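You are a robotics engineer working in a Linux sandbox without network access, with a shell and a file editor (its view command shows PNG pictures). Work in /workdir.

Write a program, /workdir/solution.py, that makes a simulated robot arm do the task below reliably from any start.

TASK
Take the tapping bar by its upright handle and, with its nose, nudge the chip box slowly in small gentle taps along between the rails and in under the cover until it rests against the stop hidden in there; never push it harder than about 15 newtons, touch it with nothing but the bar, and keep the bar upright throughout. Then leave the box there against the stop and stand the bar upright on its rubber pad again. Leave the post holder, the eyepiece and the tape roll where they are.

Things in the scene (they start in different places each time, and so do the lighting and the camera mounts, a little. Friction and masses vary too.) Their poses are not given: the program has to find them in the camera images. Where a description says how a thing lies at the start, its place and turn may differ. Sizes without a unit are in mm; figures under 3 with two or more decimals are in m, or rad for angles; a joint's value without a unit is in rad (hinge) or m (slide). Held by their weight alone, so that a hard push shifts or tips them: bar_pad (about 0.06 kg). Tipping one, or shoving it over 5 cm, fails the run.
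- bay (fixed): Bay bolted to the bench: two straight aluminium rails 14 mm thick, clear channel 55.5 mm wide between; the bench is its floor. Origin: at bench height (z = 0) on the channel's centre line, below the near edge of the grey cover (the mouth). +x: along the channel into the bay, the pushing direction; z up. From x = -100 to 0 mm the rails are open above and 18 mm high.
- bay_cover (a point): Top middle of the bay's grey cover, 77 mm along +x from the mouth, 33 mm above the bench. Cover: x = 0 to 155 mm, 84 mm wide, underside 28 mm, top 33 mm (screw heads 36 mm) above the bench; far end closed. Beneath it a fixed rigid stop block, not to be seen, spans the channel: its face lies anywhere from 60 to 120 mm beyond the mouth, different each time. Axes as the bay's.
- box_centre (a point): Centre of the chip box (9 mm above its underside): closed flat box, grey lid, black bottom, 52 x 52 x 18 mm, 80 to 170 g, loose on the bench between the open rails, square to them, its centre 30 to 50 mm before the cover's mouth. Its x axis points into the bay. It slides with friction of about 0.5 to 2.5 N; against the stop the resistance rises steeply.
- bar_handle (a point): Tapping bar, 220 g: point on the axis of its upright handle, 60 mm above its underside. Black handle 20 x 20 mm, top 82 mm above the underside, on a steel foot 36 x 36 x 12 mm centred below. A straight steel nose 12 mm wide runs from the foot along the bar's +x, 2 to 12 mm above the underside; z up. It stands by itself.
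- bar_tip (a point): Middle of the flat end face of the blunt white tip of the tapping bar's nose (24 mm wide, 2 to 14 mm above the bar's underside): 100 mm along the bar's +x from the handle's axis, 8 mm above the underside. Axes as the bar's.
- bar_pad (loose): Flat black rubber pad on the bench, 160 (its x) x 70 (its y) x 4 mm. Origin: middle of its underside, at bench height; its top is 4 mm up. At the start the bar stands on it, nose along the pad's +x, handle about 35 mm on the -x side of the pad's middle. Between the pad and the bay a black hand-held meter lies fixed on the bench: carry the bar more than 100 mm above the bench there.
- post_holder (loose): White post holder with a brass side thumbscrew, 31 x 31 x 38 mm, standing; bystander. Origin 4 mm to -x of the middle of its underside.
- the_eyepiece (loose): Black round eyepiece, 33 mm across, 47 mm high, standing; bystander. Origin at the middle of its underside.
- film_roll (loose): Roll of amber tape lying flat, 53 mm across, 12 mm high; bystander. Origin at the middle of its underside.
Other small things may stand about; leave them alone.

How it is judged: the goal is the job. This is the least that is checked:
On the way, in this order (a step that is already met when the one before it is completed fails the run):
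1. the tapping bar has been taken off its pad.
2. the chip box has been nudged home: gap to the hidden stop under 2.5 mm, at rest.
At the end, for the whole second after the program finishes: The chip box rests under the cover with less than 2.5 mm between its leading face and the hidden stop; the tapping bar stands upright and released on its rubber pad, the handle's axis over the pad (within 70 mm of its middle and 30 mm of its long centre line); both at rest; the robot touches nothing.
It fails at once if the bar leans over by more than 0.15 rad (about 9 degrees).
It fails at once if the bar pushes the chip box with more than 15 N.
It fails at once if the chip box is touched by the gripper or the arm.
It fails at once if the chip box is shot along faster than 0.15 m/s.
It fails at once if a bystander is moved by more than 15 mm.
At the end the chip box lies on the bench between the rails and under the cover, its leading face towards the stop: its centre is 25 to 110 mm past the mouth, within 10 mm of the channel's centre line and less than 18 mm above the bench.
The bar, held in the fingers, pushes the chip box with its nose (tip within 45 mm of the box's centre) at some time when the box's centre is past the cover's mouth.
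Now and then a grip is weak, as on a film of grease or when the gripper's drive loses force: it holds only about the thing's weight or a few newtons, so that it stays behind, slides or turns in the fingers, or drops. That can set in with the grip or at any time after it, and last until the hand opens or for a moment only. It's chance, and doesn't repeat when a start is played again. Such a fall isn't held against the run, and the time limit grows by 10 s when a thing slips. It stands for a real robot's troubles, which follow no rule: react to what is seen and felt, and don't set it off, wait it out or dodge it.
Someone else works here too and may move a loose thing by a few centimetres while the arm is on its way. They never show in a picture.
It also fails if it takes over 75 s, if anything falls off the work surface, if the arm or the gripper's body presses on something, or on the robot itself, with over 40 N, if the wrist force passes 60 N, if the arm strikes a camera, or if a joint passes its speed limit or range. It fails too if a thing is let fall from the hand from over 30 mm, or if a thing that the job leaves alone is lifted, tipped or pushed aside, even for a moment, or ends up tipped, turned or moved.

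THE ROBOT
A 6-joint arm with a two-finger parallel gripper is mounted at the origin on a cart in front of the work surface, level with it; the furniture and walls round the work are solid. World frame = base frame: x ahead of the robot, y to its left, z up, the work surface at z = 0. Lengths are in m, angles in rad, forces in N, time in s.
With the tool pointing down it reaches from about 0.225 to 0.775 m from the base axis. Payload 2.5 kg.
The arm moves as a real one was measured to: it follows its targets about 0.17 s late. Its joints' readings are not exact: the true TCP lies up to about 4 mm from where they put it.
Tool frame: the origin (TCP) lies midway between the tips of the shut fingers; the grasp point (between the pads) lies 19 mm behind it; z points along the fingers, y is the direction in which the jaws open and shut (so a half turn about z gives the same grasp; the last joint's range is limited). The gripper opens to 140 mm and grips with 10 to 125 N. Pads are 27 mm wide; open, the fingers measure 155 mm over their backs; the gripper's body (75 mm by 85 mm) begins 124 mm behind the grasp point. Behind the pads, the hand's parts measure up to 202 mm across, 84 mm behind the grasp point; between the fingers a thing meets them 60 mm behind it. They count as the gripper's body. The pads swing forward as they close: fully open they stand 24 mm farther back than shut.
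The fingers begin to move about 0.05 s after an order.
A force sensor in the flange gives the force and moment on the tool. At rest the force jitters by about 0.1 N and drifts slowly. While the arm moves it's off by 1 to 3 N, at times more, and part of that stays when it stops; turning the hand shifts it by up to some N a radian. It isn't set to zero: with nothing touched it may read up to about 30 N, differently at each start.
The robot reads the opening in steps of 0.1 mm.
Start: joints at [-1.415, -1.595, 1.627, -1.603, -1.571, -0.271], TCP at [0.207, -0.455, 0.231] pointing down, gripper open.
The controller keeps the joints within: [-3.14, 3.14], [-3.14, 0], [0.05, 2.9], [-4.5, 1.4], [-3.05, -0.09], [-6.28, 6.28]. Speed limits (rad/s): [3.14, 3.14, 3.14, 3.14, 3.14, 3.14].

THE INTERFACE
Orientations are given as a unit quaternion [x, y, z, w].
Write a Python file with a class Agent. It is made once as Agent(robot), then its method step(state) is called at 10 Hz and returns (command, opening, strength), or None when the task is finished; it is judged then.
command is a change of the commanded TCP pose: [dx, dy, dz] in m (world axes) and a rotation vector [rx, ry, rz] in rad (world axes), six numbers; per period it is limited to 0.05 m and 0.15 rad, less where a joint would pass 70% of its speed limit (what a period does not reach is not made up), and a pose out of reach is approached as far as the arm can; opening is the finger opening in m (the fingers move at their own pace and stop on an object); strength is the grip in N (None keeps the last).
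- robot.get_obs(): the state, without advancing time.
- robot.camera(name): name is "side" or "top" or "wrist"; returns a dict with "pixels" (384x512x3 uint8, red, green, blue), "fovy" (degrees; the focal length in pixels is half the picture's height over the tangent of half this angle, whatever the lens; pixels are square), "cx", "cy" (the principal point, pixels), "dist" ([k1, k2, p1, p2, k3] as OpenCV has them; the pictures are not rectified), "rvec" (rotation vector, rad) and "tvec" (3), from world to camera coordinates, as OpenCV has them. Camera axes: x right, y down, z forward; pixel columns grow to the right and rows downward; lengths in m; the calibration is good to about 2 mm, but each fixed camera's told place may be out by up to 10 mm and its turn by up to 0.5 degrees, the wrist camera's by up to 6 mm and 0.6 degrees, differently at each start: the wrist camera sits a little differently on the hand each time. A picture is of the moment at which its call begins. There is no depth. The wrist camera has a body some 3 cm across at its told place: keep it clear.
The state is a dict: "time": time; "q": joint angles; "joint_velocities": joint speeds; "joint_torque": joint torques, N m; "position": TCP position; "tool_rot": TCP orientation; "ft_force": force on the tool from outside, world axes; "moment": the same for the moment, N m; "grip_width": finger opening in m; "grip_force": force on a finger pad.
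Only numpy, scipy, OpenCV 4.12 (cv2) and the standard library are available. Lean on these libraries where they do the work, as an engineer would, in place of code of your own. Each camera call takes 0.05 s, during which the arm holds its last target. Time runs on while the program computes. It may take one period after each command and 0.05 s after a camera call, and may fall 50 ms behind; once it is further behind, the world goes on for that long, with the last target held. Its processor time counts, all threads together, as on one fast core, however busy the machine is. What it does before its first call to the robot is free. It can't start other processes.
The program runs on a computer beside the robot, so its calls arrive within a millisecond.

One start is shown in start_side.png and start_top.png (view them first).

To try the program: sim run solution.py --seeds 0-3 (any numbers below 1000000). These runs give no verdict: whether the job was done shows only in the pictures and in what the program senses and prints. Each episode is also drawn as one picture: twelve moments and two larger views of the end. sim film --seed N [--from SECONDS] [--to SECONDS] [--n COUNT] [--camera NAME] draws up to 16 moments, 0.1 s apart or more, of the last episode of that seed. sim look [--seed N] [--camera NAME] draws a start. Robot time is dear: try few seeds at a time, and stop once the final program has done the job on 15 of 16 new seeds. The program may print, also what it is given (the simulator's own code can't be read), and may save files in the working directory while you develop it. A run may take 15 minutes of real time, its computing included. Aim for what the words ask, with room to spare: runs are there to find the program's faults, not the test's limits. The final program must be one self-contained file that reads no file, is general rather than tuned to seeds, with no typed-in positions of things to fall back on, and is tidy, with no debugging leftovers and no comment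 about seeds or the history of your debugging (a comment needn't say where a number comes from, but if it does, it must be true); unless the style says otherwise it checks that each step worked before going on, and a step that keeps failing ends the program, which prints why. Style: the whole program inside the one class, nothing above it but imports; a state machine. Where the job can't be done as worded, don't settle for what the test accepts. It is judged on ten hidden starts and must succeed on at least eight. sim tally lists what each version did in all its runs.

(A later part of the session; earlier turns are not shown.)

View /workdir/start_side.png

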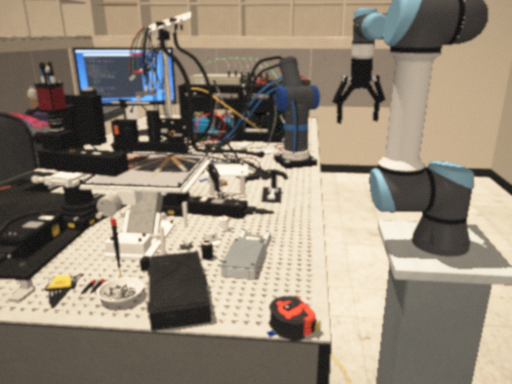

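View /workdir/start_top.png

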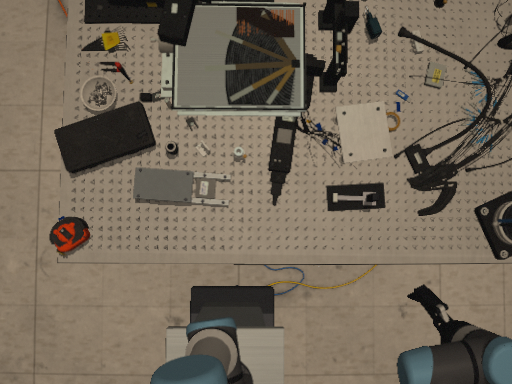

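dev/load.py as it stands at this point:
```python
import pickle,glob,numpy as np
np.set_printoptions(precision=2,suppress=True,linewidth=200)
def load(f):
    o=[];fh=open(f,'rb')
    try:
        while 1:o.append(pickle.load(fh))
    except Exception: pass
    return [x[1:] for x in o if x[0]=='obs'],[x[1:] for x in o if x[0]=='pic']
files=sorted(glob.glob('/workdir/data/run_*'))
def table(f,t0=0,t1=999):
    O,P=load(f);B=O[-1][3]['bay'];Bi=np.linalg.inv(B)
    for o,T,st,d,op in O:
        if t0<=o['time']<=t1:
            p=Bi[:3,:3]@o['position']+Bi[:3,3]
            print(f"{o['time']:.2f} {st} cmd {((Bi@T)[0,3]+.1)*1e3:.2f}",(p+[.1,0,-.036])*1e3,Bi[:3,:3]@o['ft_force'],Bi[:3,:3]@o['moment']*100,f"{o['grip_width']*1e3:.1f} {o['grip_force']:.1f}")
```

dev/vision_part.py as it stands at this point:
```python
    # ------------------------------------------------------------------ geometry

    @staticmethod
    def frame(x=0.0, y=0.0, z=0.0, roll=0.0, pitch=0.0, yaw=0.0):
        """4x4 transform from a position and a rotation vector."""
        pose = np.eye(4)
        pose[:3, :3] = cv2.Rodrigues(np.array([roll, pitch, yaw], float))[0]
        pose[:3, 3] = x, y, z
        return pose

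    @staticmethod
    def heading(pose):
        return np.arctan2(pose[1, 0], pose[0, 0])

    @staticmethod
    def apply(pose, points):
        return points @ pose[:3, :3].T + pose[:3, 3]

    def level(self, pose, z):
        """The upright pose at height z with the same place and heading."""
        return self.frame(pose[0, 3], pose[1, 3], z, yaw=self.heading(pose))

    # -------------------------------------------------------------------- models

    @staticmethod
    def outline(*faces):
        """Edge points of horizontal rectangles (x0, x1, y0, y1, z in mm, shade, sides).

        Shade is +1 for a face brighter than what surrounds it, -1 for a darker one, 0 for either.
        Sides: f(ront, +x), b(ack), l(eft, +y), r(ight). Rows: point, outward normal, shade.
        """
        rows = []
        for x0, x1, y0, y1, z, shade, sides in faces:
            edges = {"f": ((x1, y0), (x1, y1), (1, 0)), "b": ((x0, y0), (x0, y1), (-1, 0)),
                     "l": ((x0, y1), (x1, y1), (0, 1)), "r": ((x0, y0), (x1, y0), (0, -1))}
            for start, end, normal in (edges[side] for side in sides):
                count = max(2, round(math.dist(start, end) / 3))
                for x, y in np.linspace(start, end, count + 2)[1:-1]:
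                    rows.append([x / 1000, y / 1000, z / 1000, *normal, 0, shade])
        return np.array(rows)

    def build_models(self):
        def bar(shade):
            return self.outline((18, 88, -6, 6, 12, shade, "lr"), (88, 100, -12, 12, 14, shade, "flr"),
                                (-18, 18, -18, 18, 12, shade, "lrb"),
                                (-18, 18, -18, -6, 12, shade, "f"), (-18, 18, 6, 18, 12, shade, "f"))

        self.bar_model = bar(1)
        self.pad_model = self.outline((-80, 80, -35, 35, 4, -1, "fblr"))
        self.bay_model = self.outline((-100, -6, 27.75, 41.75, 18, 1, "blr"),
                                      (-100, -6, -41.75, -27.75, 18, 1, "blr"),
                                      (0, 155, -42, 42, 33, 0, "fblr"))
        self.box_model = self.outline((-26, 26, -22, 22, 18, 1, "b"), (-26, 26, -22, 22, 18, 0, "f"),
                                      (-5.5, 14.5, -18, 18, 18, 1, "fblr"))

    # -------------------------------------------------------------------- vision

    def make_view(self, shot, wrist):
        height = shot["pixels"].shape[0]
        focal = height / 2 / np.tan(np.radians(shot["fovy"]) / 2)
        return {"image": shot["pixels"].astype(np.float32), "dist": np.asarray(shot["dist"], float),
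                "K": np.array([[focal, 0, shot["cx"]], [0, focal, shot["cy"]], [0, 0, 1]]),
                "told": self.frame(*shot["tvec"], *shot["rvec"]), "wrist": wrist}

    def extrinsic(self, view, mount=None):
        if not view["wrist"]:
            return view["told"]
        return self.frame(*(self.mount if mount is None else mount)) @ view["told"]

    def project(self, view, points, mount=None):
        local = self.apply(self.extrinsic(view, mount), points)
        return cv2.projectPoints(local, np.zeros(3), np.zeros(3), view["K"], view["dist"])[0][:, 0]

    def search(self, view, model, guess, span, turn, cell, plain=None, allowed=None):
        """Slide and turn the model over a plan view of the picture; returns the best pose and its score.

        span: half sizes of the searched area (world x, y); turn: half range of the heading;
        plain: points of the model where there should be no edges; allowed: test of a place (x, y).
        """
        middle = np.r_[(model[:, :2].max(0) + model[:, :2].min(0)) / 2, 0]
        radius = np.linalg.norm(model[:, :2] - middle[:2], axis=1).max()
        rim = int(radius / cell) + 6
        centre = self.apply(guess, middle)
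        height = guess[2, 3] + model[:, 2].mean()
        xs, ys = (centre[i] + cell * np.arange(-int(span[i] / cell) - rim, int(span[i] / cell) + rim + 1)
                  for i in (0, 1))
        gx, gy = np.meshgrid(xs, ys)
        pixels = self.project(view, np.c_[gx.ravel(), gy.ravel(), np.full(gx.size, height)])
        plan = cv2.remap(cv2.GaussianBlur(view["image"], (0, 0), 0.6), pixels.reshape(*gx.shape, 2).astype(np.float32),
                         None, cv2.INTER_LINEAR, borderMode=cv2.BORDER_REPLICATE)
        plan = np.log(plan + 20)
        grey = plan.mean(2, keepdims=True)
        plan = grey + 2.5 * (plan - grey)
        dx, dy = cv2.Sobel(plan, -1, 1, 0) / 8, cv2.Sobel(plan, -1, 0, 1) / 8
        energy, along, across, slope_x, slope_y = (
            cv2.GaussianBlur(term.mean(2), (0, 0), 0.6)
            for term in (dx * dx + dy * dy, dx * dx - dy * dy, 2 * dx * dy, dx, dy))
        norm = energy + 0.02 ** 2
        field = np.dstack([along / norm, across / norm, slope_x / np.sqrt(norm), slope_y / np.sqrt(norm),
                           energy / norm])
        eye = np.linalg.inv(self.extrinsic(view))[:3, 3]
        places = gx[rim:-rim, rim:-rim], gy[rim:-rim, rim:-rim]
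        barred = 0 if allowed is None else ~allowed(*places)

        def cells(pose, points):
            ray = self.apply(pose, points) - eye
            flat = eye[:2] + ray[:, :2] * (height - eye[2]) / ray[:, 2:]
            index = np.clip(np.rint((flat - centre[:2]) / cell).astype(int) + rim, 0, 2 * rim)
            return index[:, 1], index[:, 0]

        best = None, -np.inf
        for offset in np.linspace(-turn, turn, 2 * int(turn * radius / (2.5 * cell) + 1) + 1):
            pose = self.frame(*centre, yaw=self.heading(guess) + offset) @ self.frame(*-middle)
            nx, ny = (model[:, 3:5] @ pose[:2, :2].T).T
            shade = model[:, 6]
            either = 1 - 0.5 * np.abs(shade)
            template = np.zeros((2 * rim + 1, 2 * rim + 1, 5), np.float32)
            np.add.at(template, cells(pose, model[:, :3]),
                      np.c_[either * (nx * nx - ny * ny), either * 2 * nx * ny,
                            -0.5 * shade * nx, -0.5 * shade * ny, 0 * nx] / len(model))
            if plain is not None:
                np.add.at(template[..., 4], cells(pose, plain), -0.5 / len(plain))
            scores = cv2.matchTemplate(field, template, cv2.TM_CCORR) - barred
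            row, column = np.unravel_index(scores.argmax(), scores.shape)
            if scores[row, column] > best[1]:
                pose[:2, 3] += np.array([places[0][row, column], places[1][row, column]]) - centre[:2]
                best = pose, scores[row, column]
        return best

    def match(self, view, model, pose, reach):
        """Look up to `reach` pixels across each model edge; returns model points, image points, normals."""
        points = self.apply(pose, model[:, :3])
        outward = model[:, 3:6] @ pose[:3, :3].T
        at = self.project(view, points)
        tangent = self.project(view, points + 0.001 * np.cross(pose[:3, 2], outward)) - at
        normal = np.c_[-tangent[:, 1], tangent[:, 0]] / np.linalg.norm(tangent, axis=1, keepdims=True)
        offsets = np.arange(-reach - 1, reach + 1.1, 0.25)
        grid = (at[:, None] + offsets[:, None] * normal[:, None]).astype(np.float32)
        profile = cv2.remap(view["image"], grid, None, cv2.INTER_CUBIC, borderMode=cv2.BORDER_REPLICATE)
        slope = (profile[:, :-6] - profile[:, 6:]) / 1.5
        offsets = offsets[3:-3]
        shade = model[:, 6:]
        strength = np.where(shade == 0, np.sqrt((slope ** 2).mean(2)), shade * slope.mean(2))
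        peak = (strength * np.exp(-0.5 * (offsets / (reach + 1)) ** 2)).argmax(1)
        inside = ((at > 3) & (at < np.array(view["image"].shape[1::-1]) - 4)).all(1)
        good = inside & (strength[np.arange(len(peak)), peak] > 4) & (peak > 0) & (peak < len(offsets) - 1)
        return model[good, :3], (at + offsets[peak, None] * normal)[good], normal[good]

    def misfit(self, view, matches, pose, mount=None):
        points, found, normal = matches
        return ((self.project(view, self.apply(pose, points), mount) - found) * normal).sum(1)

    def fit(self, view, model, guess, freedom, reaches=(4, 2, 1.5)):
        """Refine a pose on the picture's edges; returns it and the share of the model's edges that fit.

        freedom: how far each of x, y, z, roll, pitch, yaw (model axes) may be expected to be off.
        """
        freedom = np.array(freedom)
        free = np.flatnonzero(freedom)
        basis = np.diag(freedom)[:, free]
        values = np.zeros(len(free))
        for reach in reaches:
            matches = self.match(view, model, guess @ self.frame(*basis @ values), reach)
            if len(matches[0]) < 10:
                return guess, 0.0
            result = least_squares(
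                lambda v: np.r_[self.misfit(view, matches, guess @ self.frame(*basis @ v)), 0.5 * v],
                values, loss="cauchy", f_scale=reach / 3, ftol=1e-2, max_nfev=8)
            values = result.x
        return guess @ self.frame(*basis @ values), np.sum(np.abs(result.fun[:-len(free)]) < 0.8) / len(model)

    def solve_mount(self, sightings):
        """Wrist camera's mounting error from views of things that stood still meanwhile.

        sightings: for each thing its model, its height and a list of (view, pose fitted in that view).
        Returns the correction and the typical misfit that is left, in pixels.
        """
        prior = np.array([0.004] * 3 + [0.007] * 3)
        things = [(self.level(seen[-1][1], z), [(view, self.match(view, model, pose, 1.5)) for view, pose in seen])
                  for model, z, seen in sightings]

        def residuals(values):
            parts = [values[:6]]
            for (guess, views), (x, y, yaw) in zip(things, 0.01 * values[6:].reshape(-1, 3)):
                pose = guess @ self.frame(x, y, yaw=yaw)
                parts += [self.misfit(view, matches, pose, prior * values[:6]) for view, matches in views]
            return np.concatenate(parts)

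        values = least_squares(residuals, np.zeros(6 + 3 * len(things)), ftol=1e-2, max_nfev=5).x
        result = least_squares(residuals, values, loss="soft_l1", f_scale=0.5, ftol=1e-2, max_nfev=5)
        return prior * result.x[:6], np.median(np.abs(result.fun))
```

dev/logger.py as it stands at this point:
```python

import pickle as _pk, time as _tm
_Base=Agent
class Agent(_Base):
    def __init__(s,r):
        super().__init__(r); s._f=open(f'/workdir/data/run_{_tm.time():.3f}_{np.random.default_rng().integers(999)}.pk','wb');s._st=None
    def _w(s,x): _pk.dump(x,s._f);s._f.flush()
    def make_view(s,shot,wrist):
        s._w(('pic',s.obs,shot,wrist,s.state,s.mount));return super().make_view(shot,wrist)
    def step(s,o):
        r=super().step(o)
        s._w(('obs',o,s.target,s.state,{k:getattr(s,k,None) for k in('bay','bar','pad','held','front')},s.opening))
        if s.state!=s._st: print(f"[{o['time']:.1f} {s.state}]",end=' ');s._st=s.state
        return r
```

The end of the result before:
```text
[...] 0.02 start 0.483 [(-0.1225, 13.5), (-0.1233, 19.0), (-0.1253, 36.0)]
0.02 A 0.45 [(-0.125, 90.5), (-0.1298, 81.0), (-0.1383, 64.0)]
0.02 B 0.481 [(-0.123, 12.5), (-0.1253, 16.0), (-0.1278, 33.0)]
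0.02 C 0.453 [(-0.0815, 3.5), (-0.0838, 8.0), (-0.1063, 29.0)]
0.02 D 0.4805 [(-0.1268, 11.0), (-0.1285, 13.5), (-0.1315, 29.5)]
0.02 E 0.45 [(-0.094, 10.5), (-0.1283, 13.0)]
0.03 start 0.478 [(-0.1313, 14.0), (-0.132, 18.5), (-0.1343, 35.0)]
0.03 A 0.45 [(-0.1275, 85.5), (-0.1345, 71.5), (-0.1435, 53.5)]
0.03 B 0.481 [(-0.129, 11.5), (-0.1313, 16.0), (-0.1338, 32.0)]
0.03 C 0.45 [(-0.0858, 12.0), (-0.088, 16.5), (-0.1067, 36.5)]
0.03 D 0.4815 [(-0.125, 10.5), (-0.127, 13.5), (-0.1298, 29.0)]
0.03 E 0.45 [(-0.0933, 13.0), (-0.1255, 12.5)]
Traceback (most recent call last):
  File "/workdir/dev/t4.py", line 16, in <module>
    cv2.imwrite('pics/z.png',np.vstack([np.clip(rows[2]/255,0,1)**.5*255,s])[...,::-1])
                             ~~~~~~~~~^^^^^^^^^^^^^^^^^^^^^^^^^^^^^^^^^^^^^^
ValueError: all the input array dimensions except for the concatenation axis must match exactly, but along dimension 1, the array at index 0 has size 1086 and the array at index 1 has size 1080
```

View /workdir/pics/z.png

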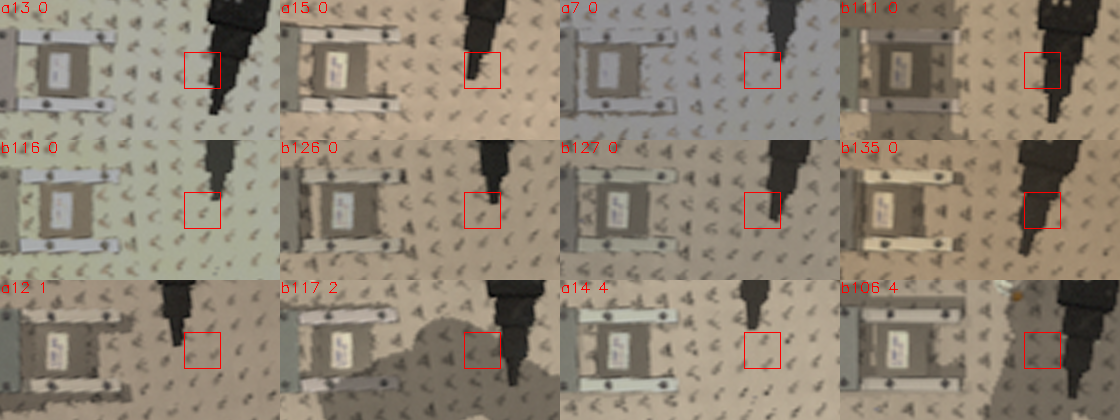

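```bash
cd /workdir; cat > dev/tapsim.py <<'E'
import numpy as np
def run(prof,step,stop,k,fr,thr,trace=False):
    dt=.005;cm=[0.]*8;x=0;box=0;front=0;prev=0;peak=0;gap=0;vm=0
    def tick(c):
        nonlocal x,box,prev,peak,gap,vm
        for i in range(20):
            cm.append(prev+(c-prev)*(i+1)/20);v=(cm[-9]-x)/.08;x+=v*dt
            nb=min(stop,max(box,x-fr/k))
            if nb>box: vm=max(vm,v)
            box=nb;F=max(0,k*(x-box));peak=max(peak,F);gap=max(gap,box-x) if front>3 else 0
        prev=c;return F
    while 1:
        for o in prof:
            if tick(front+o)>thr:
                for _ in range(4): tick(front+o-4)
                return peak,gap,vm
        front+=step
for prof,step in [([-3,-3,-1.4,-.4,.4,1.1,1.8,2.5],2.5),([-3,-3,-1,0,.8,1.6,2.4],2.4),([-3.2,-3.2,-1.2,-.3,.5,1.3,2.1,3],3),([-4,-4,-1,1,3,5],5),([-4,-4,-1.5,0,1.25,2.5,3.75,5],5)]:
    print(prof,round(step/len(prof)*10,1),'mm/s')
    for k,fr in((4.5,.6),(5.5,.6),(5.5,2.5),(7,2.5)):
        r=np.array([run(prof,step,s,k,fr,3.5) for s in np.linspace(12,12+step,40)]);print('  ',k,fr,'peak',r[:,0].max().round(1),'gap',r[:,1].min().round(1),'v',r[:,2].max().round())
E
python3 dev/tapsim.py; cd dev; python3 -c "
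from load import *
O,P=load(files[1]);F=np.array([[o[0]['time'],*o[0]['ft_force']] for o in O]);n=np.linalg.norm(F[:,1:]-F[0,1:],axis=1);print(F[n.argsort()[-5:]],F[0])"
```

```text
[-3, -3, -1.4, -0.4, 0.4, 1.1, 1.8, 2.5] 3.1 mm/s
   4.5 0.6 peak 8.6 gap 2.0 v 9.0
   5.5 0.6 peak 9.8 gap 2.0 v 9.0
   5.5 2.5 peak 9.8 gap 1.7 v 9.0
   7 2.5 peak 11.6 gap 1.8 v 9.0
[-3, -3, -1, 0, 0.8, 1.6, 2.4] 3.4 mm/s
   4.5 0.6 peak 9.0 gap 1.9 v 10.0
   5.5 0.6 peak 10.0 gap 2.0 v 10.0
   5.5 2.5 peak 10.0 gap 1.6 v 10.0
   7 2.5 peak 11.9 gap 1.7 v 10.0
[-3.2, -3.2, -1.2, -0.3, 0.5, 1.3, 2.1, 3] 3.8 mm/s
   4.5 0.6 peak 8.8 gap 2.1 v 9.0
   5.5 0.6 peak 10.2 gap 2.1 v 9.0
   5.5 2.5 peak 10.2 gap 1.8 v 9.0
   7 2.5 peak 11.9 gap 1.9 v 9.0
[-4, -4, -1, 1, 3, 5] 8.3 mm/s
   4.5 0.6 peak 17.1 gap 2.2 v 20.0
   5.5 0.6 peak 20.2 gap 2.2 v 20.0
   5.5 2.5 peak 20.2 gap 1.8 v 20.0
   7 2.5 peak 24.8 gap 1.9 v 20.0
[-4, -4, -1.5, 0, 1.25, 2.5, 3.75, 5] 6.2 mm/s
   4.5 0.6 peak 11.7 gap 2.5 v 15.0
   5.5 0.6 peak 13.6 gap 2.6 v 15.0
   5.5 2.5 peak 13.6 gap 2.2 v 15.0
   7 2.5 peak 16.4 gap 2.3 v 15.0
[[ 44.27  -2.   -12.02  -0.19]
 [ 47.62  -1.96 -12.23  -0.38]
 [ 44.48  -1.93 -12.33   0.28]
 [ 44.58  -2.17 -12.17  -0.2 ]
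 [ 44.67  -1.91 -12.36   0.26]] [ 0.    1.65 -5.36  0.52]
```

```bash
cd /workdir; cat > dev/head.py <<'E'
import math

import cv2
import numpy as np
from scipy.optimize import least_squares
from scipy.spatial.transform import Rotation


class Agent:
    """Taps the chip box home with the tapping bar, then stands the bar on its pad again.

    A state machine. Each state is a generator method: it yields one hand pose per control
    period and returns the name of the next state, or None to end the program.

        survey > calibrate > find_bar > align > grip > lift > carry_to_bay > enter > tap >
        press_home > withdraw > lift > carry_to_pad > set_down > release > inspect

    A bar that slips is stood down and gripped afresh (set_down > release > align); one that
    drops is looked for again (recover > find_bar). Poses are 4x4 matrices, lengths are in m.
    """

    PERIOD = 0.1
    MAX_TRIES = 4

    # The things.
    PAD_TOP = 0.004
    HANDLE_ON_PAD = -0.035
    NOSE = 0.100
    TIP_HALF_WIDTH = 0.012
    BOX_HALF = 0.026
    TIP_AT_STOP = (0.008, 0.068)    # where the tip can be, past the mouth, when the box is home

    # The hand. The jaws close along the nose, so that the push cannot turn the bar between them.
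    GRIP_HEIGHT = 0.036             # fingertips above the bar's underside
    OPENING = 0.09
    RELEASE_OPENING = 0.055
    STRENGTH = 40.0
    SENSOR_TO_TIP = 0.365           # lever of a push at the tip about the force sensor

    # Heights of the bar's underside above the bench.
    LOOK_HEIGHT = 0.09
    CARRY_HEIGHT = 0.118
    HOVER_HEIGHT = 0.05
    PUSH_HEIGHT = 0.0055

    # A tap: the tip's place in each period, from the end of the last tap. It draws back clear of
    # the box and comes forward again; short taps are used wherever the stop may be met.
    LONG_TAP = (-0.004, -0.004, -0.0015, 0.0, 0.00125, 0.0025, 0.00375, 0.005)
    SHORT_TAP = (-0.0028, -0.0028, -0.0009, -0.0001, 0.0007, 0.00145, 0.0022)
    STAND_OFF = 0.0035
    CLEARANCE = 0.005
    HOME_FORCE = 5.5

    def __init__(self, robot):
        cv2.setNumThreads(1)
        self.robot = robot
        self.build_models()
        self.state, self.running = "survey", None
        self.tries = {}
        self.obs = self.target = None
        self.opening = 0.14
        self.mount = np.zeros(6)            # correction to the wrist camera's told pose
        self.bay = self.pad = None
        self.bar = None                     # where the bar stands, or is to be stood next
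        self.grasp = self.frame(z=self.GRIP_HEIGHT, yaw=-np.pi / 2) @ self.frame(roll=np.pi)
        self.held = self.grasp              # the hand in the bar's frame, as it really is
        self.grip_width = None              # None while the hand is empty
        self.slipped = False
        self.room = None                    # distance to obstacles round the channel's entry
        self.entry = None                   # tip's x, y and turn at the entry; length of the turn-in
        self.front = None                   # the box's rear face along the channel
        self.sliding = []                   # peak forces of the taps that moved the box
        self.free_moment = None
        self.tapped = self.home = self.returned = False

    def step(self, obs):
        self.obs = obs
        if self.target is None:
            self.target = self.hand()
        if self.grip_width is not None and obs["grip_width"] < 0.6 * self.grip_width:
            self.state, self.running = "recover", None
        while self.state is not None:
            if self.running is None:
                self.running = getattr(self, self.state)()
            try:
                goal = next(self.running)
            except StopIteration as outcome:
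                self.state, self.running = outcome.value, None
                continue
            command = np.concatenate(self.difference(self.target, goal))
            self.target = goal
            return command, self.opening, self.STRENGTH
        return None

    def retry(self, state, why):
        """The state to go on with after a failed step, or None if it has failed too often."""
        self.tries[why] = self.tries.get(why, 0) + 1
        if self.tries[why] >= self.MAX_TRIES:
            print(f"Giving up at {self.obs['time']:.1f} s: {why}.")
            return None
        print(f"{self.obs['time']:.1f} s: {why}; trying again.")
        return state

    # -------------------------------------------------------------------- states

    def survey(self):
        """Find the bay and the pad roughly, anywhere in reach, with the top camera."""
        view = self.look("top")
        ahead, span = self.frame(0.5), (0.2, 0.55)

        def in_reach(x, y):
            return np.hypot(x, y) < 0.7

        self.bay, bay_score = self.search(view, self.bay_model, ahead, span, np.pi, 0.004, self.cover_top, in_reach)
        self.pad, pad_score = self.search(view, self.loaded_pad_model, ahead, span, np.pi, 0.004, None, in_reach)
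        yield self.target
        if bay_score < 0.2 or pad_score < 0.5:
            return self.retry("survey", "the top camera does not show the bay and the bar on its pad")
        return "calibrate"

    def calibrate(self):
        """Turn the hand above the pad to learn how the wrist camera sits on it."""
        self.mount = np.zeros(6)
        sightings = []
        for turn, height in ((-1.2, 0.03), (-0.6, 0.015), (0.0, 0.0)):
            above = self.pad @ self.frame(self.HANDLE_ON_PAD, z=self.LOOK_HEIGHT + height, yaw=turn)
            yield from self.move(above @ self.grasp, settle=2)
            view = self.look()
            seen = self.locate_pad(view)
            if seen is None:
                return self.retry("calibrate", "the wrist camera does not show the pad")
            sightings.append((view, seen))
        mount, misfit = self.solve_mount(sightings)
        if misfit > 0.7 or np.abs(mount[:3]).max() > 0.014:
            return self.retry("calibrate", "the views of the pad disagree")
        self.mount = mount
        self.opening = self.OPENING
        self.bar = self.pad @ self.frame(self.HANDLE_ON_PAD, z=self.PAD_TOP)
        return "find_bar"

    def find_bar(self):
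        """Look for the standing bar from above and bring the open fingers down round its handle."""
        if self.target[2, 3] < self.LOOK_HEIGHT + self.GRIP_HEIGHT - 0.005:
            yield from self.move(self.level(self.target @ np.linalg.inv(self.grasp), self.LOOK_HEIGHT) @ self.grasp)
        self.opening = self.OPENING
        yield from self.move(self.level(self.bar, self.LOOK_HEIGHT) @ self.grasp, settle=1)
        view = self.look()
        self.locate_pad(view)
        expected = self.bar
        if not (self.locate_bar(view, 0.04, 0.4) or self.locate_bar(view, 0.12, np.pi)):
            self.bar = self.bar @ self.frame(y=0.03)
            return self.retry("find_bar", "the bar is not to be seen standing upright")
        shift, turn = self.difference(expected, self.bar)
        if np.linalg.norm(shift[:2]) > 0.02 or abs(turn[2]) > 0.25:
            return self.retry("find_bar", "the bar is not where it was expected")
        yield from self.move(self.bar @ self.grasp, speed=0.15)
        return "align"

    def align(self):
        """Take a last, close look and centre the fingers on the handle."""
        expected = self.bar
        if not self.locate_bar(self.look(), 0.015, 0.2) or self.distance(expected, self.bar) > 0.012:
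            return self.retry("find_bar", "the handle is not between the fingers")
        self.opening = 0.036
        yield from self.move(self.bar @ self.grasp, speed=0.05, settle=2)
        return "grip"

    def grip(self):
        for self.opening in (0.03, 0.026, 0.022, 0.018, 0.0, 0.0, 0.0):
            yield self.target
        if not 0.016 < self.obs["grip_width"] < 0.023:
            self.opening = self.RELEASE_OPENING
            yield from self.hold(4)
            return self.retry("find_bar", "the fingers did not close on the handle")
        self.grip_width, self.held = self.obs["grip_width"], self.grasp
        self.slipped = self.returned = False
        return "lift"

    def lift(self):
        """Lift a little and see that the bar comes along, then go up to the carrying height."""
        yield from self.move_bar(self.level(self.bar, self.bar[2, 3] + 0.012), speed=0.05)
        if self.check_hold(self.look()):
            return self.retry("set_down", "the bar slipped while being lifted")
        if not self.home and self.entry is not None and self.distance(self.bar, self.rest_in_lane()) < 0.008:
            return "tap"
        yield from self.move_bar(self.level(self.bar, self.CARRY_HEIGHT), speed=0.17)
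        if self.check_hold(self.look()):
            return self.retry("set_down", "the bar slipped while being lifted")
        return "carry_to_pad" if self.home else "carry_to_bay"

    def carry_to_bay(self):
        """Carry the bar over to the bay, measure the bay and the box, and choose the way in."""
        for aside in (0.0, 0.07):
            yield from self.move_bar(self.bay @ self.frame(-0.19, aside, self.CARRY_HEIGHT), speed=0.3)
            view = self.look()
            self.check_hold(view)
            if not (self.locate_bay(view, 0.05, 0.2) or self.locate_bay(view, 0.15, np.pi)):
                return self.retry("carry_to_bay", "the wrist camera does not show the bay")
            if not self.locate_box(view):
                return self.retry("carry_to_bay", "the chip box is not to be seen between the rails")
            self.map_room(view)
            self.plan_entry()
            if self.entry[1:3] == (0, 0):
                break   # otherwise something is near the lane: step aside to see all of it
        return "enter"

    def enter(self):
        """Look again from close by, then feel the way down to just behind the box."""
        for _ in range(2):
            planned = self.rest_in_lane()
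            yield from self.move_bar(self.level(planned, self.HOVER_HEIGHT), speed=0.15)
            view = self.look()
            self.check_hold(view)
            if self.locate_bay(view, 0.01, 0.04) and self.locate_box(view):
                self.plan_entry()
            if self.distance(planned, self.rest_in_lane()) < 0.004:
                break
        self.bar = self.rest_in_lane()
        yield from self.move_bar(self.level(self.bar, self.HOVER_HEIGHT - 0.008), speed=0.08, settle=2)
        if not (yield from self.creep(self.level(self.bar, self.PUSH_HEIGHT), 0.02, self.feeler(4.0), 0.004)):
            yield from self.move_bar(self.level(self.bar, self.CARRY_HEIGHT), speed=0.17)
            return self.retry("carry_to_bay", "the bar met something on its way down")
        yield from self.hold(2)
        if self.check_hold(self.look()):
            return self.retry("set_down", "the bar slipped on its way to the bay")
        return "tap"

    def tap(self):
        """Nudge the box along, tap by tap, until it resists much more than it does when sliding."""
        if self.free_moment is None:
            yield from self.move_bar(self.lane(self.rest_x()), speed=0.03)
            self.free_moment = self.obs["moment"].copy()
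            if self.tapped:
                yield from self.creep(self.lane(self.front - self.STAND_OFF), 0.025, lambda: self.push() > 4, 0.003)
        self.tapped = True
        while self.front < self.TIP_AT_STOP[1] + 0.007:
            limit = np.clip(np.median(self.sliding[-3:]) + 1.3, 2.2, 5.0) if len(self.sliding) > 2 else 4.0
            far = self.front + self.LONG_TAP[-1] < self.TIP_AT_STOP[0] - 0.003
            start, peak = self.front, 0.0
            for offset in self.LONG_TAP if far else self.SHORT_TAP:
                self.front = max(self.front, start + offset)
                yield self.lane(start + offset) @ self.held
                peak = max(peak, self.push())
                if self.grip_is_weak():
                    self.slipped = True
                    return "withdraw"
                if peak > limit:
                    return "press_home"
            self.sliding.append(peak)
        print("Giving up: the tip is past the farthest place of the stop and has felt nothing.")
        return None

    def press_home(self):
        """Draw back and press once more, very slowly: the stop is firm, sticking friction is not."""
        reached = self.tip_x()
        for offset in (-0.004, -0.003, -0.002, -0.0015, -0.0015):
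            yield self.lane(reached + offset) @ self.held
        forces = []

        def firm():
            forces.append(self.push())
            return forces[-1] > self.HOME_FORCE or self.grip_is_weak()

        moved_on = yield from self.creep(self.lane(reached + 0.0025), 0.0025, firm, 0.003)
        if moved_on:
            self.front = reached + 0.0025
            self.sliding += [np.median(forces[-5:])] * 2
            return "tap"
        self.front = self.tip_x()
        if self.grip_is_weak():
            self.slipped = True
        elif self.front < self.TIP_AT_STOP[0] - 0.005:
            return self.retry("press_home", "the box is stuck short of the stop")
        else:
            self.home = True
            print(f"The box is home, against a stop {1000 * (self.front + 2 * self.BOX_HALF):.0f} mm past the mouth.")
        return "withdraw"

    def withdraw(self):
        """Draw the nose out from under the cover."""
        self.free_moment = None
        self.bar = self.rest_in_lane()
        yield from self.move_bar(self.lane(self.rest_x()), speed=0.08)
        if self.check_hold(self.look()):
            return self.retry("set_down", "the grip gave way in the bay")
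        return "lift"

    def carry_to_pad(self):
        """Carry the bar back and find the pad afresh, from high up and again from close by."""
        for height in (self.CARRY_HEIGHT, self.HOVER_HEIGHT):
            yield from self.move_bar(self.pad @ self.frame(self.HANDLE_ON_PAD, z=height),
                                     speed=0.3 if height == self.CARRY_HEIGHT else 0.15)
            view = self.look()
            self.check_hold(view)
            if self.locate_pad(view) is None:
                yield from self.move_bar(self.pad @ self.frame(self.HANDLE_ON_PAD, 0.04, self.CARRY_HEIGHT), speed=0.15)
                self.locate_pad(self.look())
                return self.retry("carry_to_pad", "the pad is not to be seen")
        self.bar = self.pad @ self.frame(self.HANDLE_ON_PAD, z=self.PAD_TOP)
        self.returned = True
        return "set_down"

    def set_down(self):
        """Lower the bar until its weight is felt to be taken."""
        floor = self.bar[2, 3]
        if self.bar_in_hand()[2, 3] > floor + self.HOVER_HEIGHT / 2:
            yield from self.move_bar(self.level(self.bar, min(self.bar_in_hand()[2, 3], self.HOVER_HEIGHT)), 0.15, 2)
            self.check_hold(self.look())
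        yield from self.move_bar(self.level(self.bar, floor + 0.005), speed=0.09)
        yield from self.creep(self.level(self.bar, floor - 0.003), 0.007, self.feeler(2.0), 0.0)
        yield self.target
        return "release"

    def release(self):
        self.grip_width = None
        for self.opening in (0.022, 0.026, 0.035, self.RELEASE_OPENING, self.RELEASE_OPENING):
            yield self.target
        if self.obs["grip_width"] < 0.04:
            return self.retry("release", "the fingers do not open")
        return "inspect" if self.returned else "align"

    def inspect(self):
        """Rise clear of the handle and see that the bar stands on its pad."""
        yield from self.move(self.level(self.bar, self.LOOK_HEIGHT) @ self.grasp, speed=0.15, settle=0)
        self.opening = self.OPENING
        yield from self.hold(3)
        view = self.look()
        self.locate_pad(view)
        if not (self.locate_bar(view, 0.04, 0.4) and self.over_pad(self.bar, 0.06, 0.02)):
            return self.retry("find_bar", "the bar does not stand on its pad")
        print(f"Done at {self.obs['time']:.1f} s: the bar stands on its pad again.")
        return None

    def recover(self):
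        """The fingers have shut on nothing: stop, and look for the bar below."""
        self.grip_width = self.free_moment = None
        self.bar = self.level(self.bar_in_hand(), 0.0)
        self.opening = self.RELEASE_OPENING
        yield from self.hold(6)
        return self.retry("find_bar", "the bar dropped out of the fingers")

    # -------------------------------------------------------------------- motion

    def hold(self, periods):
        for _ in range(periods):
            yield self.target

    def move(self, goal, speed=0.35, settle=3):
        """Ease the hand along a straight line to the goal and let the arm catch up."""
        start = self.target
        shift, turn = self.difference(start, goal)
        duration = np.pi / 2 * max(np.linalg.norm(shift) / speed, np.linalg.norm(turn) / 1.4)
        for part in 0.5 - 0.5 * np.cos(np.linspace(0, np.pi, math.ceil(duration / self.PERIOD) + 1)[1:]):
            yield self.between(start, goal, part)
        yield from self.hold(settle)

    def move_bar(self, pose, speed, settle=3):
        yield from self.move(pose @ self.held, speed, settle)

    def creep(self, pose, speed, felt, recoil):
        """Move the held bar steadily; if something is felt, stop, spring back and return False."""
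        start, goal = self.target, pose @ self.held
        length = max(np.linalg.norm(goal[:3, 3] - start[:3, 3]), 1e-4)
        periods = math.ceil(length / speed / self.PERIOD)
        for period in range(1, periods + 2):
            yield self.between(start, goal, min(period / periods, 1))
            if felt():
                covered = (self.obs["position"] - start[:3, 3]) @ (goal[:3, 3] - start[:3, 3]) / length
                yield self.between(start, goal, (covered - recoil) / length)
                return False
        return True

    def rest_x(self):
        """Place of the tip that is clear of both the box and the cover."""
        return min(self.front - self.STAND_OFF, -0.018)

    def rest_in_lane(self):
        return self.level(self.lane(self.rest_x()), 0.0)

    def lane(self, x):
        """The pushing pose of the bar that has the tip's foremost corner at x along the channel."""
        return self.bay @ self.lane_pose(self.entry, x, max(x, self.front))

    def lane_pose(self, entry, x, front):
        start, y, turn, length = entry
        left = min(max(1 - (front - start) / length, 0), 1)
        yaw = left * turn
        tip_x = x - self.TIP_HALF_WIDTH * abs(math.sin(yaw))
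        return self.frame(tip_x - self.NOSE * math.cos(yaw), left * y - self.NOSE * math.sin(yaw),
                          self.PUSH_HEIGHT, yaw=yaw)

    def plan_entry(self):
        """Come in straight if there is room; else askew, straightening out during the first taps."""
        def clearance(entry):
            fronts = self.front + np.linspace(0, entry[3], 7)
            points = np.vstack([self.apply(self.lane_pose(entry, x - self.STAND_OFF, x), self.bar_model[::2, :3])
                                for x in fronts])
            cells = np.rint((points[:, :2] - self.room_corner) * 1000).astype(int)
            cells = np.clip(cells, 0, np.array(self.room.shape) - 1)
            return min(self.room[cells[:, 0], cells[:, 1]].min(), self.CLEARANCE)

        self.entry = (self.front, 0, 0, 0.03)
        if clearance(self.entry) < self.CLEARANCE:
            options = [(self.front, y, turn, length) for turn in np.radians(np.arange(-20, 56, 5)) * -1
                       for y in np.arange(-12, 13, 4) / 1000 for length in (0.025, 0.04)]
            self.entry = max([self.entry] + options,
                             key=lambda entry: clearance(entry) - 0.002 * abs(entry[2]) - 0.02 * abs(entry[1]))

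    # --------------------------------------------------------------------- touch

    def hand(self):
        return self.frame(*self.obs["position"], *Rotation.from_quat(self.obs["tool_rot"]).as_rotvec())

    def bar_in_hand(self):
        return self.hand() @ np.linalg.inv(self.held)

    def tip_x(self):
        bar = np.linalg.inv(self.bay) @ self.bar_in_hand()
        return bar[0, 3] + self.NOSE * bar[0, 0] + self.TIP_HALF_WIDTH * abs(bar[0, 1])

    def push(self):
        """Force on the tip along the channel, from the moment, which is far quieter than the force."""
        return (self.obs["moment"] - self.free_moment) @ self.bay[:3, 1] / self.SENSOR_TO_TIP

    def feeler(self, force):
        """A test for something bearing on the bar from below, compared with now."""
        lift, moment = self.obs["ft_force"][2], self.obs["moment"].copy()
        return lambda: (self.obs["ft_force"][2] - lift > force
                        or np.linalg.norm(self.obs["moment"] - moment) > 0.35)

    def grip_is_weak(self):
        return self.obs["grip_force"] < 0.3 * self.STRENGTH or self.obs["grip_width"] > self.grip_width + 0.0025

    # ------------------------------------------------------------ finding things

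    def look(self, name="wrist"):
        return self.make_view(self.robot.camera(name), name == "wrist")

    def locate_pad(self, view):
        """Update the pad's pose; returns it as fitted in this view, or None if it is not seen."""
        pose, _ = self.search(view, self.pad_model, self.pad, (0.07, 0.07), 0.5, 0.003)
        pose, share = self.fit(view, self.pad_model, pose, (0.005, 0.005, 0.005, 0, 0, 0.05))
        if share < 0.45:
            return None
        self.pad = self.level(pose, 0.0)
        return pose

    def over_pad(self, pose, along, across):
        x, y = (np.linalg.inv(self.pad) @ pose)[:2, 3]
        return abs(x) < along and abs(y) < across

    def locate_bar(self, view, span, turn):
        """Update the pose of the standing bar, which is bright on the pad but not always on the bench."""
        found = []
        for model in (self.bright_bar_model, self.bar_model):
            pose, _ = self.search(view, model, self.bar, (span, span), turn, 0.002)
            pose = self.level(pose, self.PAD_TOP if self.over_pad(pose, 0.085, 0.04) else 0.0)
            found.append(self.fit(view, model, pose, (0.005, 0.005, 0, 0, 0, 0.05)))
            if found[-1][1] > 0.7:
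                break
        pose, share = max(found, key=lambda fitted: fitted[1])
        if share > 0.5:
            self.bar = pose
        return share > 0.5

    def locate_bay(self, view, span, turn):
        pose, _ = self.search(view, self.bay_model, self.bay, (span, span), turn, 0.003, self.cover_top)
        pose, share = self.fit(view, self.bay_model, pose, (0.005, 0.005, 0.002, 0, 0, 0.05))
        if share > 0.5:
            self.bay = self.level(pose, 0.0)
        return share > 0.5

    def locate_box(self, view):
        """Update the box's rear face; once it has been tapped towards the cover, it is known by touch."""
        if self.tapped and self.front > -0.04:
            return True
        to_bay = np.linalg.inv(self.bay)

        def in_channel(x, y):
            along, across = (to_bay[i, 0] * x + to_bay[i, 1] * y + to_bay[i, 3] for i in (0, 1))
            return (np.abs(across) < 0.004) & (along < 0.015)

        pose, _ = self.search(view, self.box_model, self.bay @ self.frame(-0.045), (0.06, 0.06), 0, 0.0015,
                              None, in_channel)
        pose, share = self.fit(view, self.box_model, pose, (0.003, 0.003, 0, 0, 0, 0.03))
        if share > 0.35:
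            self.front = (to_bay @ pose)[0, 3] - self.BOX_HALF
        return share > 0.35

    def check_hold(self, view):
        """See how the bar sits in the fingers; returns whether this grip has slipped or is weak."""
        expected = self.bar_in_hand()
        best = expected, 0.0
        for slide in np.arange(0, 0.045, 0.007):
            fitted = self.fit(view, self.held_bar_model, expected @ self.frame(z=-slide),
                              (0.001, 0.002, 0.005, 0, 0.008, 0.01), (3, 2, 1.5))
            best = max(best, fitted, key=lambda candidate: candidate[1])
            if best[1] > 0.68:
                break
        shift, turn = self.difference(expected, best[0])
        if best[1] > 0.55 and (np.linalg.norm(shift) > 0.0035 or np.linalg.norm(turn) > 0.04):
            self.held = np.linalg.inv(best[0]) @ self.hand()
            self.slipped = True
        return self.slipped or self.grip_is_weak()

    def map_room(self, view):
        """Map the distance to the rails and to dark things behind them, such as the meter's probe."""
        self.room_corner = np.array([-0.27, -0.12])
        x, y = np.meshgrid(self.room_corner[0] + np.arange(270) / 1000, self.room_corner[1] + np.arange(240) / 1000,
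                           indexing="ij")
        pixels = self.project(view, self.apply(self.bay, np.c_[x.ravel(), y.ravel(), np.full(x.size, 0.024)]))
        pixels = pixels.reshape(*x.shape, 2).astype(np.float32)
        grey = cv2.remap(view["image"].mean(2), pixels, None, cv2.INTER_LINEAR, borderMode=cv2.BORDER_REPLICATE)
        hand_row = self.project(view, self.apply(self.bar_in_hand(), self.held_bar_model[:, :3]))[:, 1].min()
        seen = (pixels[..., 1] < hand_row - 2) & (x < -0.106)
        dark = seen & (grey < 0.38 * np.percentile(grey, 75))
        dark = cv2.morphologyEx(dark.astype(np.uint8), cv2.MORPH_OPEN, np.ones((7, 7), np.uint8)) > 0
        solid = dark | ((x > -0.1) & (np.abs(np.abs(y) - 0.03475) < 0.007))
        outside, inside = (cv2.distanceTransform(mask.astype(np.uint8), cv2.DIST_L2, 5) for mask in (~solid, solid))
        self.room = (outside - inside) / 1000

E
python3 - <<'E'
s=open('/workdir/dev/vision_part.py').read()
s=s.replace('''    # -------------------------------------------------------------------- models
''','''    @staticmethod
    def distance(first, second):
        """Distance between two poses as seen from above."""
        return np.linalg.norm(first[:2, 3] - second[:2, 3])

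    @staticmethod
    def difference(start, goal):
        """Shift and rotation vector, in world axes, that lead from one pose to another."""
        return goal[:3, 3] - start[:3, 3], Rotation.from_matrix(goal[:3, :3] @ start[:3, :3].T).as_rotvec()

    def between(self, start, goal, part):
        shift, turn = self.difference(start, goal)
        pose = self.frame(0, 0, 0, *part * turn) @ start
        pose[:3, 3] = start[:3, 3] + part * shift
        return pose

    # -------------------------------------------------------------------- models
''')
s=s.replace('''        self.bar_model = bar(1)
        self.pad_model = self.outline((-80, 80, -35, 35, 4, -1, "fblr"))
''','''        self.bar_model, self.bright_bar_model = bar(0), bar(1)
        # In the hand the bar shows the camera its right side, which is darker than its top.
        self.held_bar_model = self.outline(
            (18, 88, -6, 6, 12, 0, "l"), (18, 88, -6, 6, 12, 1, "r"), (18, 88, -6, 6, 2, 0, "r"),
            (88, 100, -12, 12, 14, 0, "fl"), (88, 100, -12, 12, 14, 1, "rb"), (88, 100, -12, 12, 2, 0, "r"),
            (-18, 18, -18, 18, 12, 1, "r"), (-18, 18, -18, 18, 0, 0, "r"), (-18, 18, -18, -6, 12, 0, "fb"))
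        self.pad_model = self.outline((-80, 80, -35, 35, 4, -1, "fblr"))
        self.loaded_pad_model = np.vstack(
            [self.pad_model, self.bright_bar_model + [self.HANDLE_ON_PAD, 0, self.PAD_TOP, 0, 0, 0, 0]])
''')
s=s.replace('''        self.box_model =''','''        self.cover_top = np.array([[x, y, 33] for x in range(20, 140, 4) for y in range(-28, 29, 4)]) / 1000
        # The box's lid and the white label on it.
        self.box_model =''')
s=s.replace('''            result = least_squares(
                lambda v: np.r_[self.misfit(view, matches, guess @ self.frame(*basis @ v)), 0.5 * v],
                values, loss="cauchy", f_scale=reach / 3, ftol=1e-2, max_nfev=8)
            values = result.x
        return guess @ self.frame(*basis @ values), np.sum(np.abs(result.fun[:-len(free)]) < 0.8) / len(model)
''','''
            def residuals(trial):
                errors = self.misfit(view, matches, guess @ self.frame(*basis @ trial))
                return np.r_[0.4 * reach * np.arctan(errors / (0.4 * reach)), 0.5 * trial]

            values = least_squares(residuals, values, ftol=1e-2, max_nfev=8).x
        pose = guess @ self.frame(*basis @ values)
        return pose, np.sum(np.abs(self.misfit(view, matches, pose)) < 0.8) / len(model)
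''')
s=s[:s.index('    def solve_mount')]+'''    def solve_mount(self, sightings):
        """The wrist camera's mounting error that makes several (view, pad pose) pairs agree.

        Returns the correction and the misfit that is left, in pixels.
        """
        prior = np.array([0.004] * 3 + [0.007] * 3)
        views = [(view, self.match(view, self.pad_model, pose, 1.5)) for view, pose in sightings]

        def residuals(values):
            x, y, yaw = 0.01 * values[6:]
            pad = self.pad @ self.frame(x, y, yaw=yaw)
            return np.concatenate([values[:6]] + [self.misfit(view, matches, pad, prior * values[:6])
                                                  for view, matches in views])

        values = least_squares(residuals, np.zeros(9), ftol=1e-2, max_nfev=5).x
        result = least_squares(residuals, values, loss="soft_l1", f_scale=0.5, ftol=1e-2, max_nfev=5)
        return prior * result.x[:6], np.percentile(np.abs(result.fun), 75)
'''
open('/workdir/dev/vision2.py','w').write(s)
E
cat dev/head.py dev/vision2.py > solution.py
cat > dev/logger.py <<'E'

import pickle as _pk, time as _tm
_Base=Agent
class Agent(_Base):
    def __init__(s,r):
        super().__init__(r); s._f=open(f'/workdir/data/run_{_tm.time():.3f}_{np.random.default_rng().integers(999)}.pk','wb');s._st=None;s._pk=0;s._notes=[]
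    def _w(s,x): _pk.dump(x,s._f);s._f.flush()
    def make_view(s,shot,wrist):
        s._w(('pic',s.obs,shot,wrist,s.state,s.mount));return super().make_view(shot,wrist)
    def fit(s,view,model,guess,*a):
        p,q=super().fit(view,model,guess,*a)
        n=[k for k,v in vars(s).items() if v is model][0][:-6]
        e=''
        if n=='held_bar':
            d=s.difference(s.bar_in_hand(),p);e=f'/{d[0][2]*1e3:.1f}/{np.linalg.norm(d[1])*1e3:.0f}';n='h'
        print(f'{n}={q:.2f}{e}',end=' ');return p,q
    def solve_mount(s,x):
        m,r=super().solve_mount(x);print('mount',np.round(m*1e3,1),round(r,2),end=' ');return m,r
    def plan_entry(s):
        super().plan_entry();print('entry',np.round(np.array(s.entry)*[1e3,1e3,57.3,1e3]),end=' ');s._w(('room',s.room,s.entry))
    def push(s):
        p=super().push();s._pk=max(s._pk,p);return p
    def step(s,o):
        r=super().step(o)
        s._w(('obs',o,s.target,s.state,{k:getattr(s,k,None) for k in('bay','bar','pad','held','front')},s.opening))
        if s.state!=s._st: print(f"[{o['time']:.1f} {s.state}]",end=' ');s._st=s.state
        if r is None: print('peak push',round(s._pk,1),'slide',np.round(np.percentile(s.sliding or [0],[50,100]),1),'taps',len(s.sliding))
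        return r
E
cat > dev/go.sh <<'E'
cd /workdir; cat solution.py dev/logger.py $2 > dev/logged.py; sim run dev/logged.py --seeds $1
E
sh dev/go.sh 13-14
```

```text
seed 13: ran (59.59 s, 1.69 s of it while the program computed)
  peaks (forces smoothed over 0.04 s; joint_speed as a share of its limit): {'wrist_N': 8.59, 'joint_speed': 0.39}
  printed:
    [0.0 survey] [1.6 calibrate] pad=1.00 pad=0.89 pad=0.89 mount [ 1.9 -1.1 -2.4  2.   4.8  0.5] 0.24 [4.9 find_bar] pad=0.90 bright_bar=0.80 bright_bar=0.59 bar=0.61 [6.5 align] [6.9 grip] [7.6 lift] h=0.95/-1.0/2 h=0.88/-1.1/2 [9.6 carry_to_bay] h=0.85/-0.2/6 bay=0.83 box=0.90 entry [-71.   8.  -0.  40.] h=0.81/-0.4/6 bay=0.81 box=0.96 entry [-71.   4.  -0.  40.] [12.4 enter] h=0.84/-0.8/3 bay=0.74 box=0.87 entry [-71.   4.  -0.  40.] h=0.86/0.1/3 [16.6 tap] [41.6 press_home] The box is home, against a stop 93 mm past the mouth.
    [43.4 withdraw] h=0.79/-1.1/4 [44.8 lift] h=0.79/-2.7/3 45.4 s: the bar slipped while being lifted; trying again.
    [45.4 set_down] [47.3 release] bright_bar=0.65 bar=0.72 [47.8 align] [48.1 grip] [48.8 lift] h=0.89/-3.6/4 49.5 s: the bar slipped while being lifted; trying again.
    [49.5 set_down] [51.4 release] bright_bar=0.71 [51.9 align] [52.2 grip] [52.9 lift] h=0.46/-5.5/22 h=0.89/-14.8/3 53.6 s: the bar slipped while being lifted; trying again.
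    [53.6 set_down] [55.7 release] bright_bar=0.61 bar=0.69 [56.2 align] [56.8 grip] [57.5 lift] h=0.88/-4.7/3 Giving up at 58.2 s: the bar slipped while being lifted.
    [58.2 None] peak push 6.2 slide [0.3 0.4] taps 32
seed 14: ran (56.25 s, 1.7 s of it while the program computed)
  peaks (forces smoothed over 0.04 s; joint_speed as a share of its limit): {'wrist_N': 12.16, 'joint_speed': 0.45}
  printed:
    [0.0 survey] [1.6 calibrate] pad=0.99 pad=0.92 pad=0.91 mount [-0.3  0.2 -0.5 -2.   0.3  0.5] 0.26 [4.8 find_bar] pad=0.89 bright_bar=0.82 bright_bar=0.71 [6.4 align] [6.8 grip] [7.5 lift] h=0.94/-1.4/6 h=0.91/-1.1/5 [9.5 carry_to_bay] h=0.81/0.0/4 bay=0.76 box=0.87 entry [-68.   4. -25.  40.] h=0.85/0.0/6 bay=0.72 box=0.82 entry [-68.  -8. -45.  40.] [12.2 enter] h=0.88/-1.3/4 bay=0.81 box=0.74 entry [-67.  -8. -45.  40.] h=0.89/-2.7/3 [16.2 tap] [41.8 press_home] The box is home, against a stop 97 mm past the mouth.
    [43.6 withdraw] h=0.87/-2.1/3 [45.1 lift] h=0.87/-0.7/5 h=0.87/-0.9/1 [47.1 carry_to_pad] h=0.95/-1.0/6 pad=0.49 h=0.95/-1.7/7 pad=0.75 [50.5 set_down] h=0.95/-1.6/6 [53.0 release] [53.5 inspect] pad=0.95 bright_bar=0.85 Done at 54.9 s: the bar stands on its pad again.
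    [54.9 None] peak push 6.1 slide [0.5 0.6] taps 33
seed 13 drawn, picture: /workdir/pics/film_9_13.png
seed 14 drawn, picture: /workdir/pics/film_9_14.png
2 run
```

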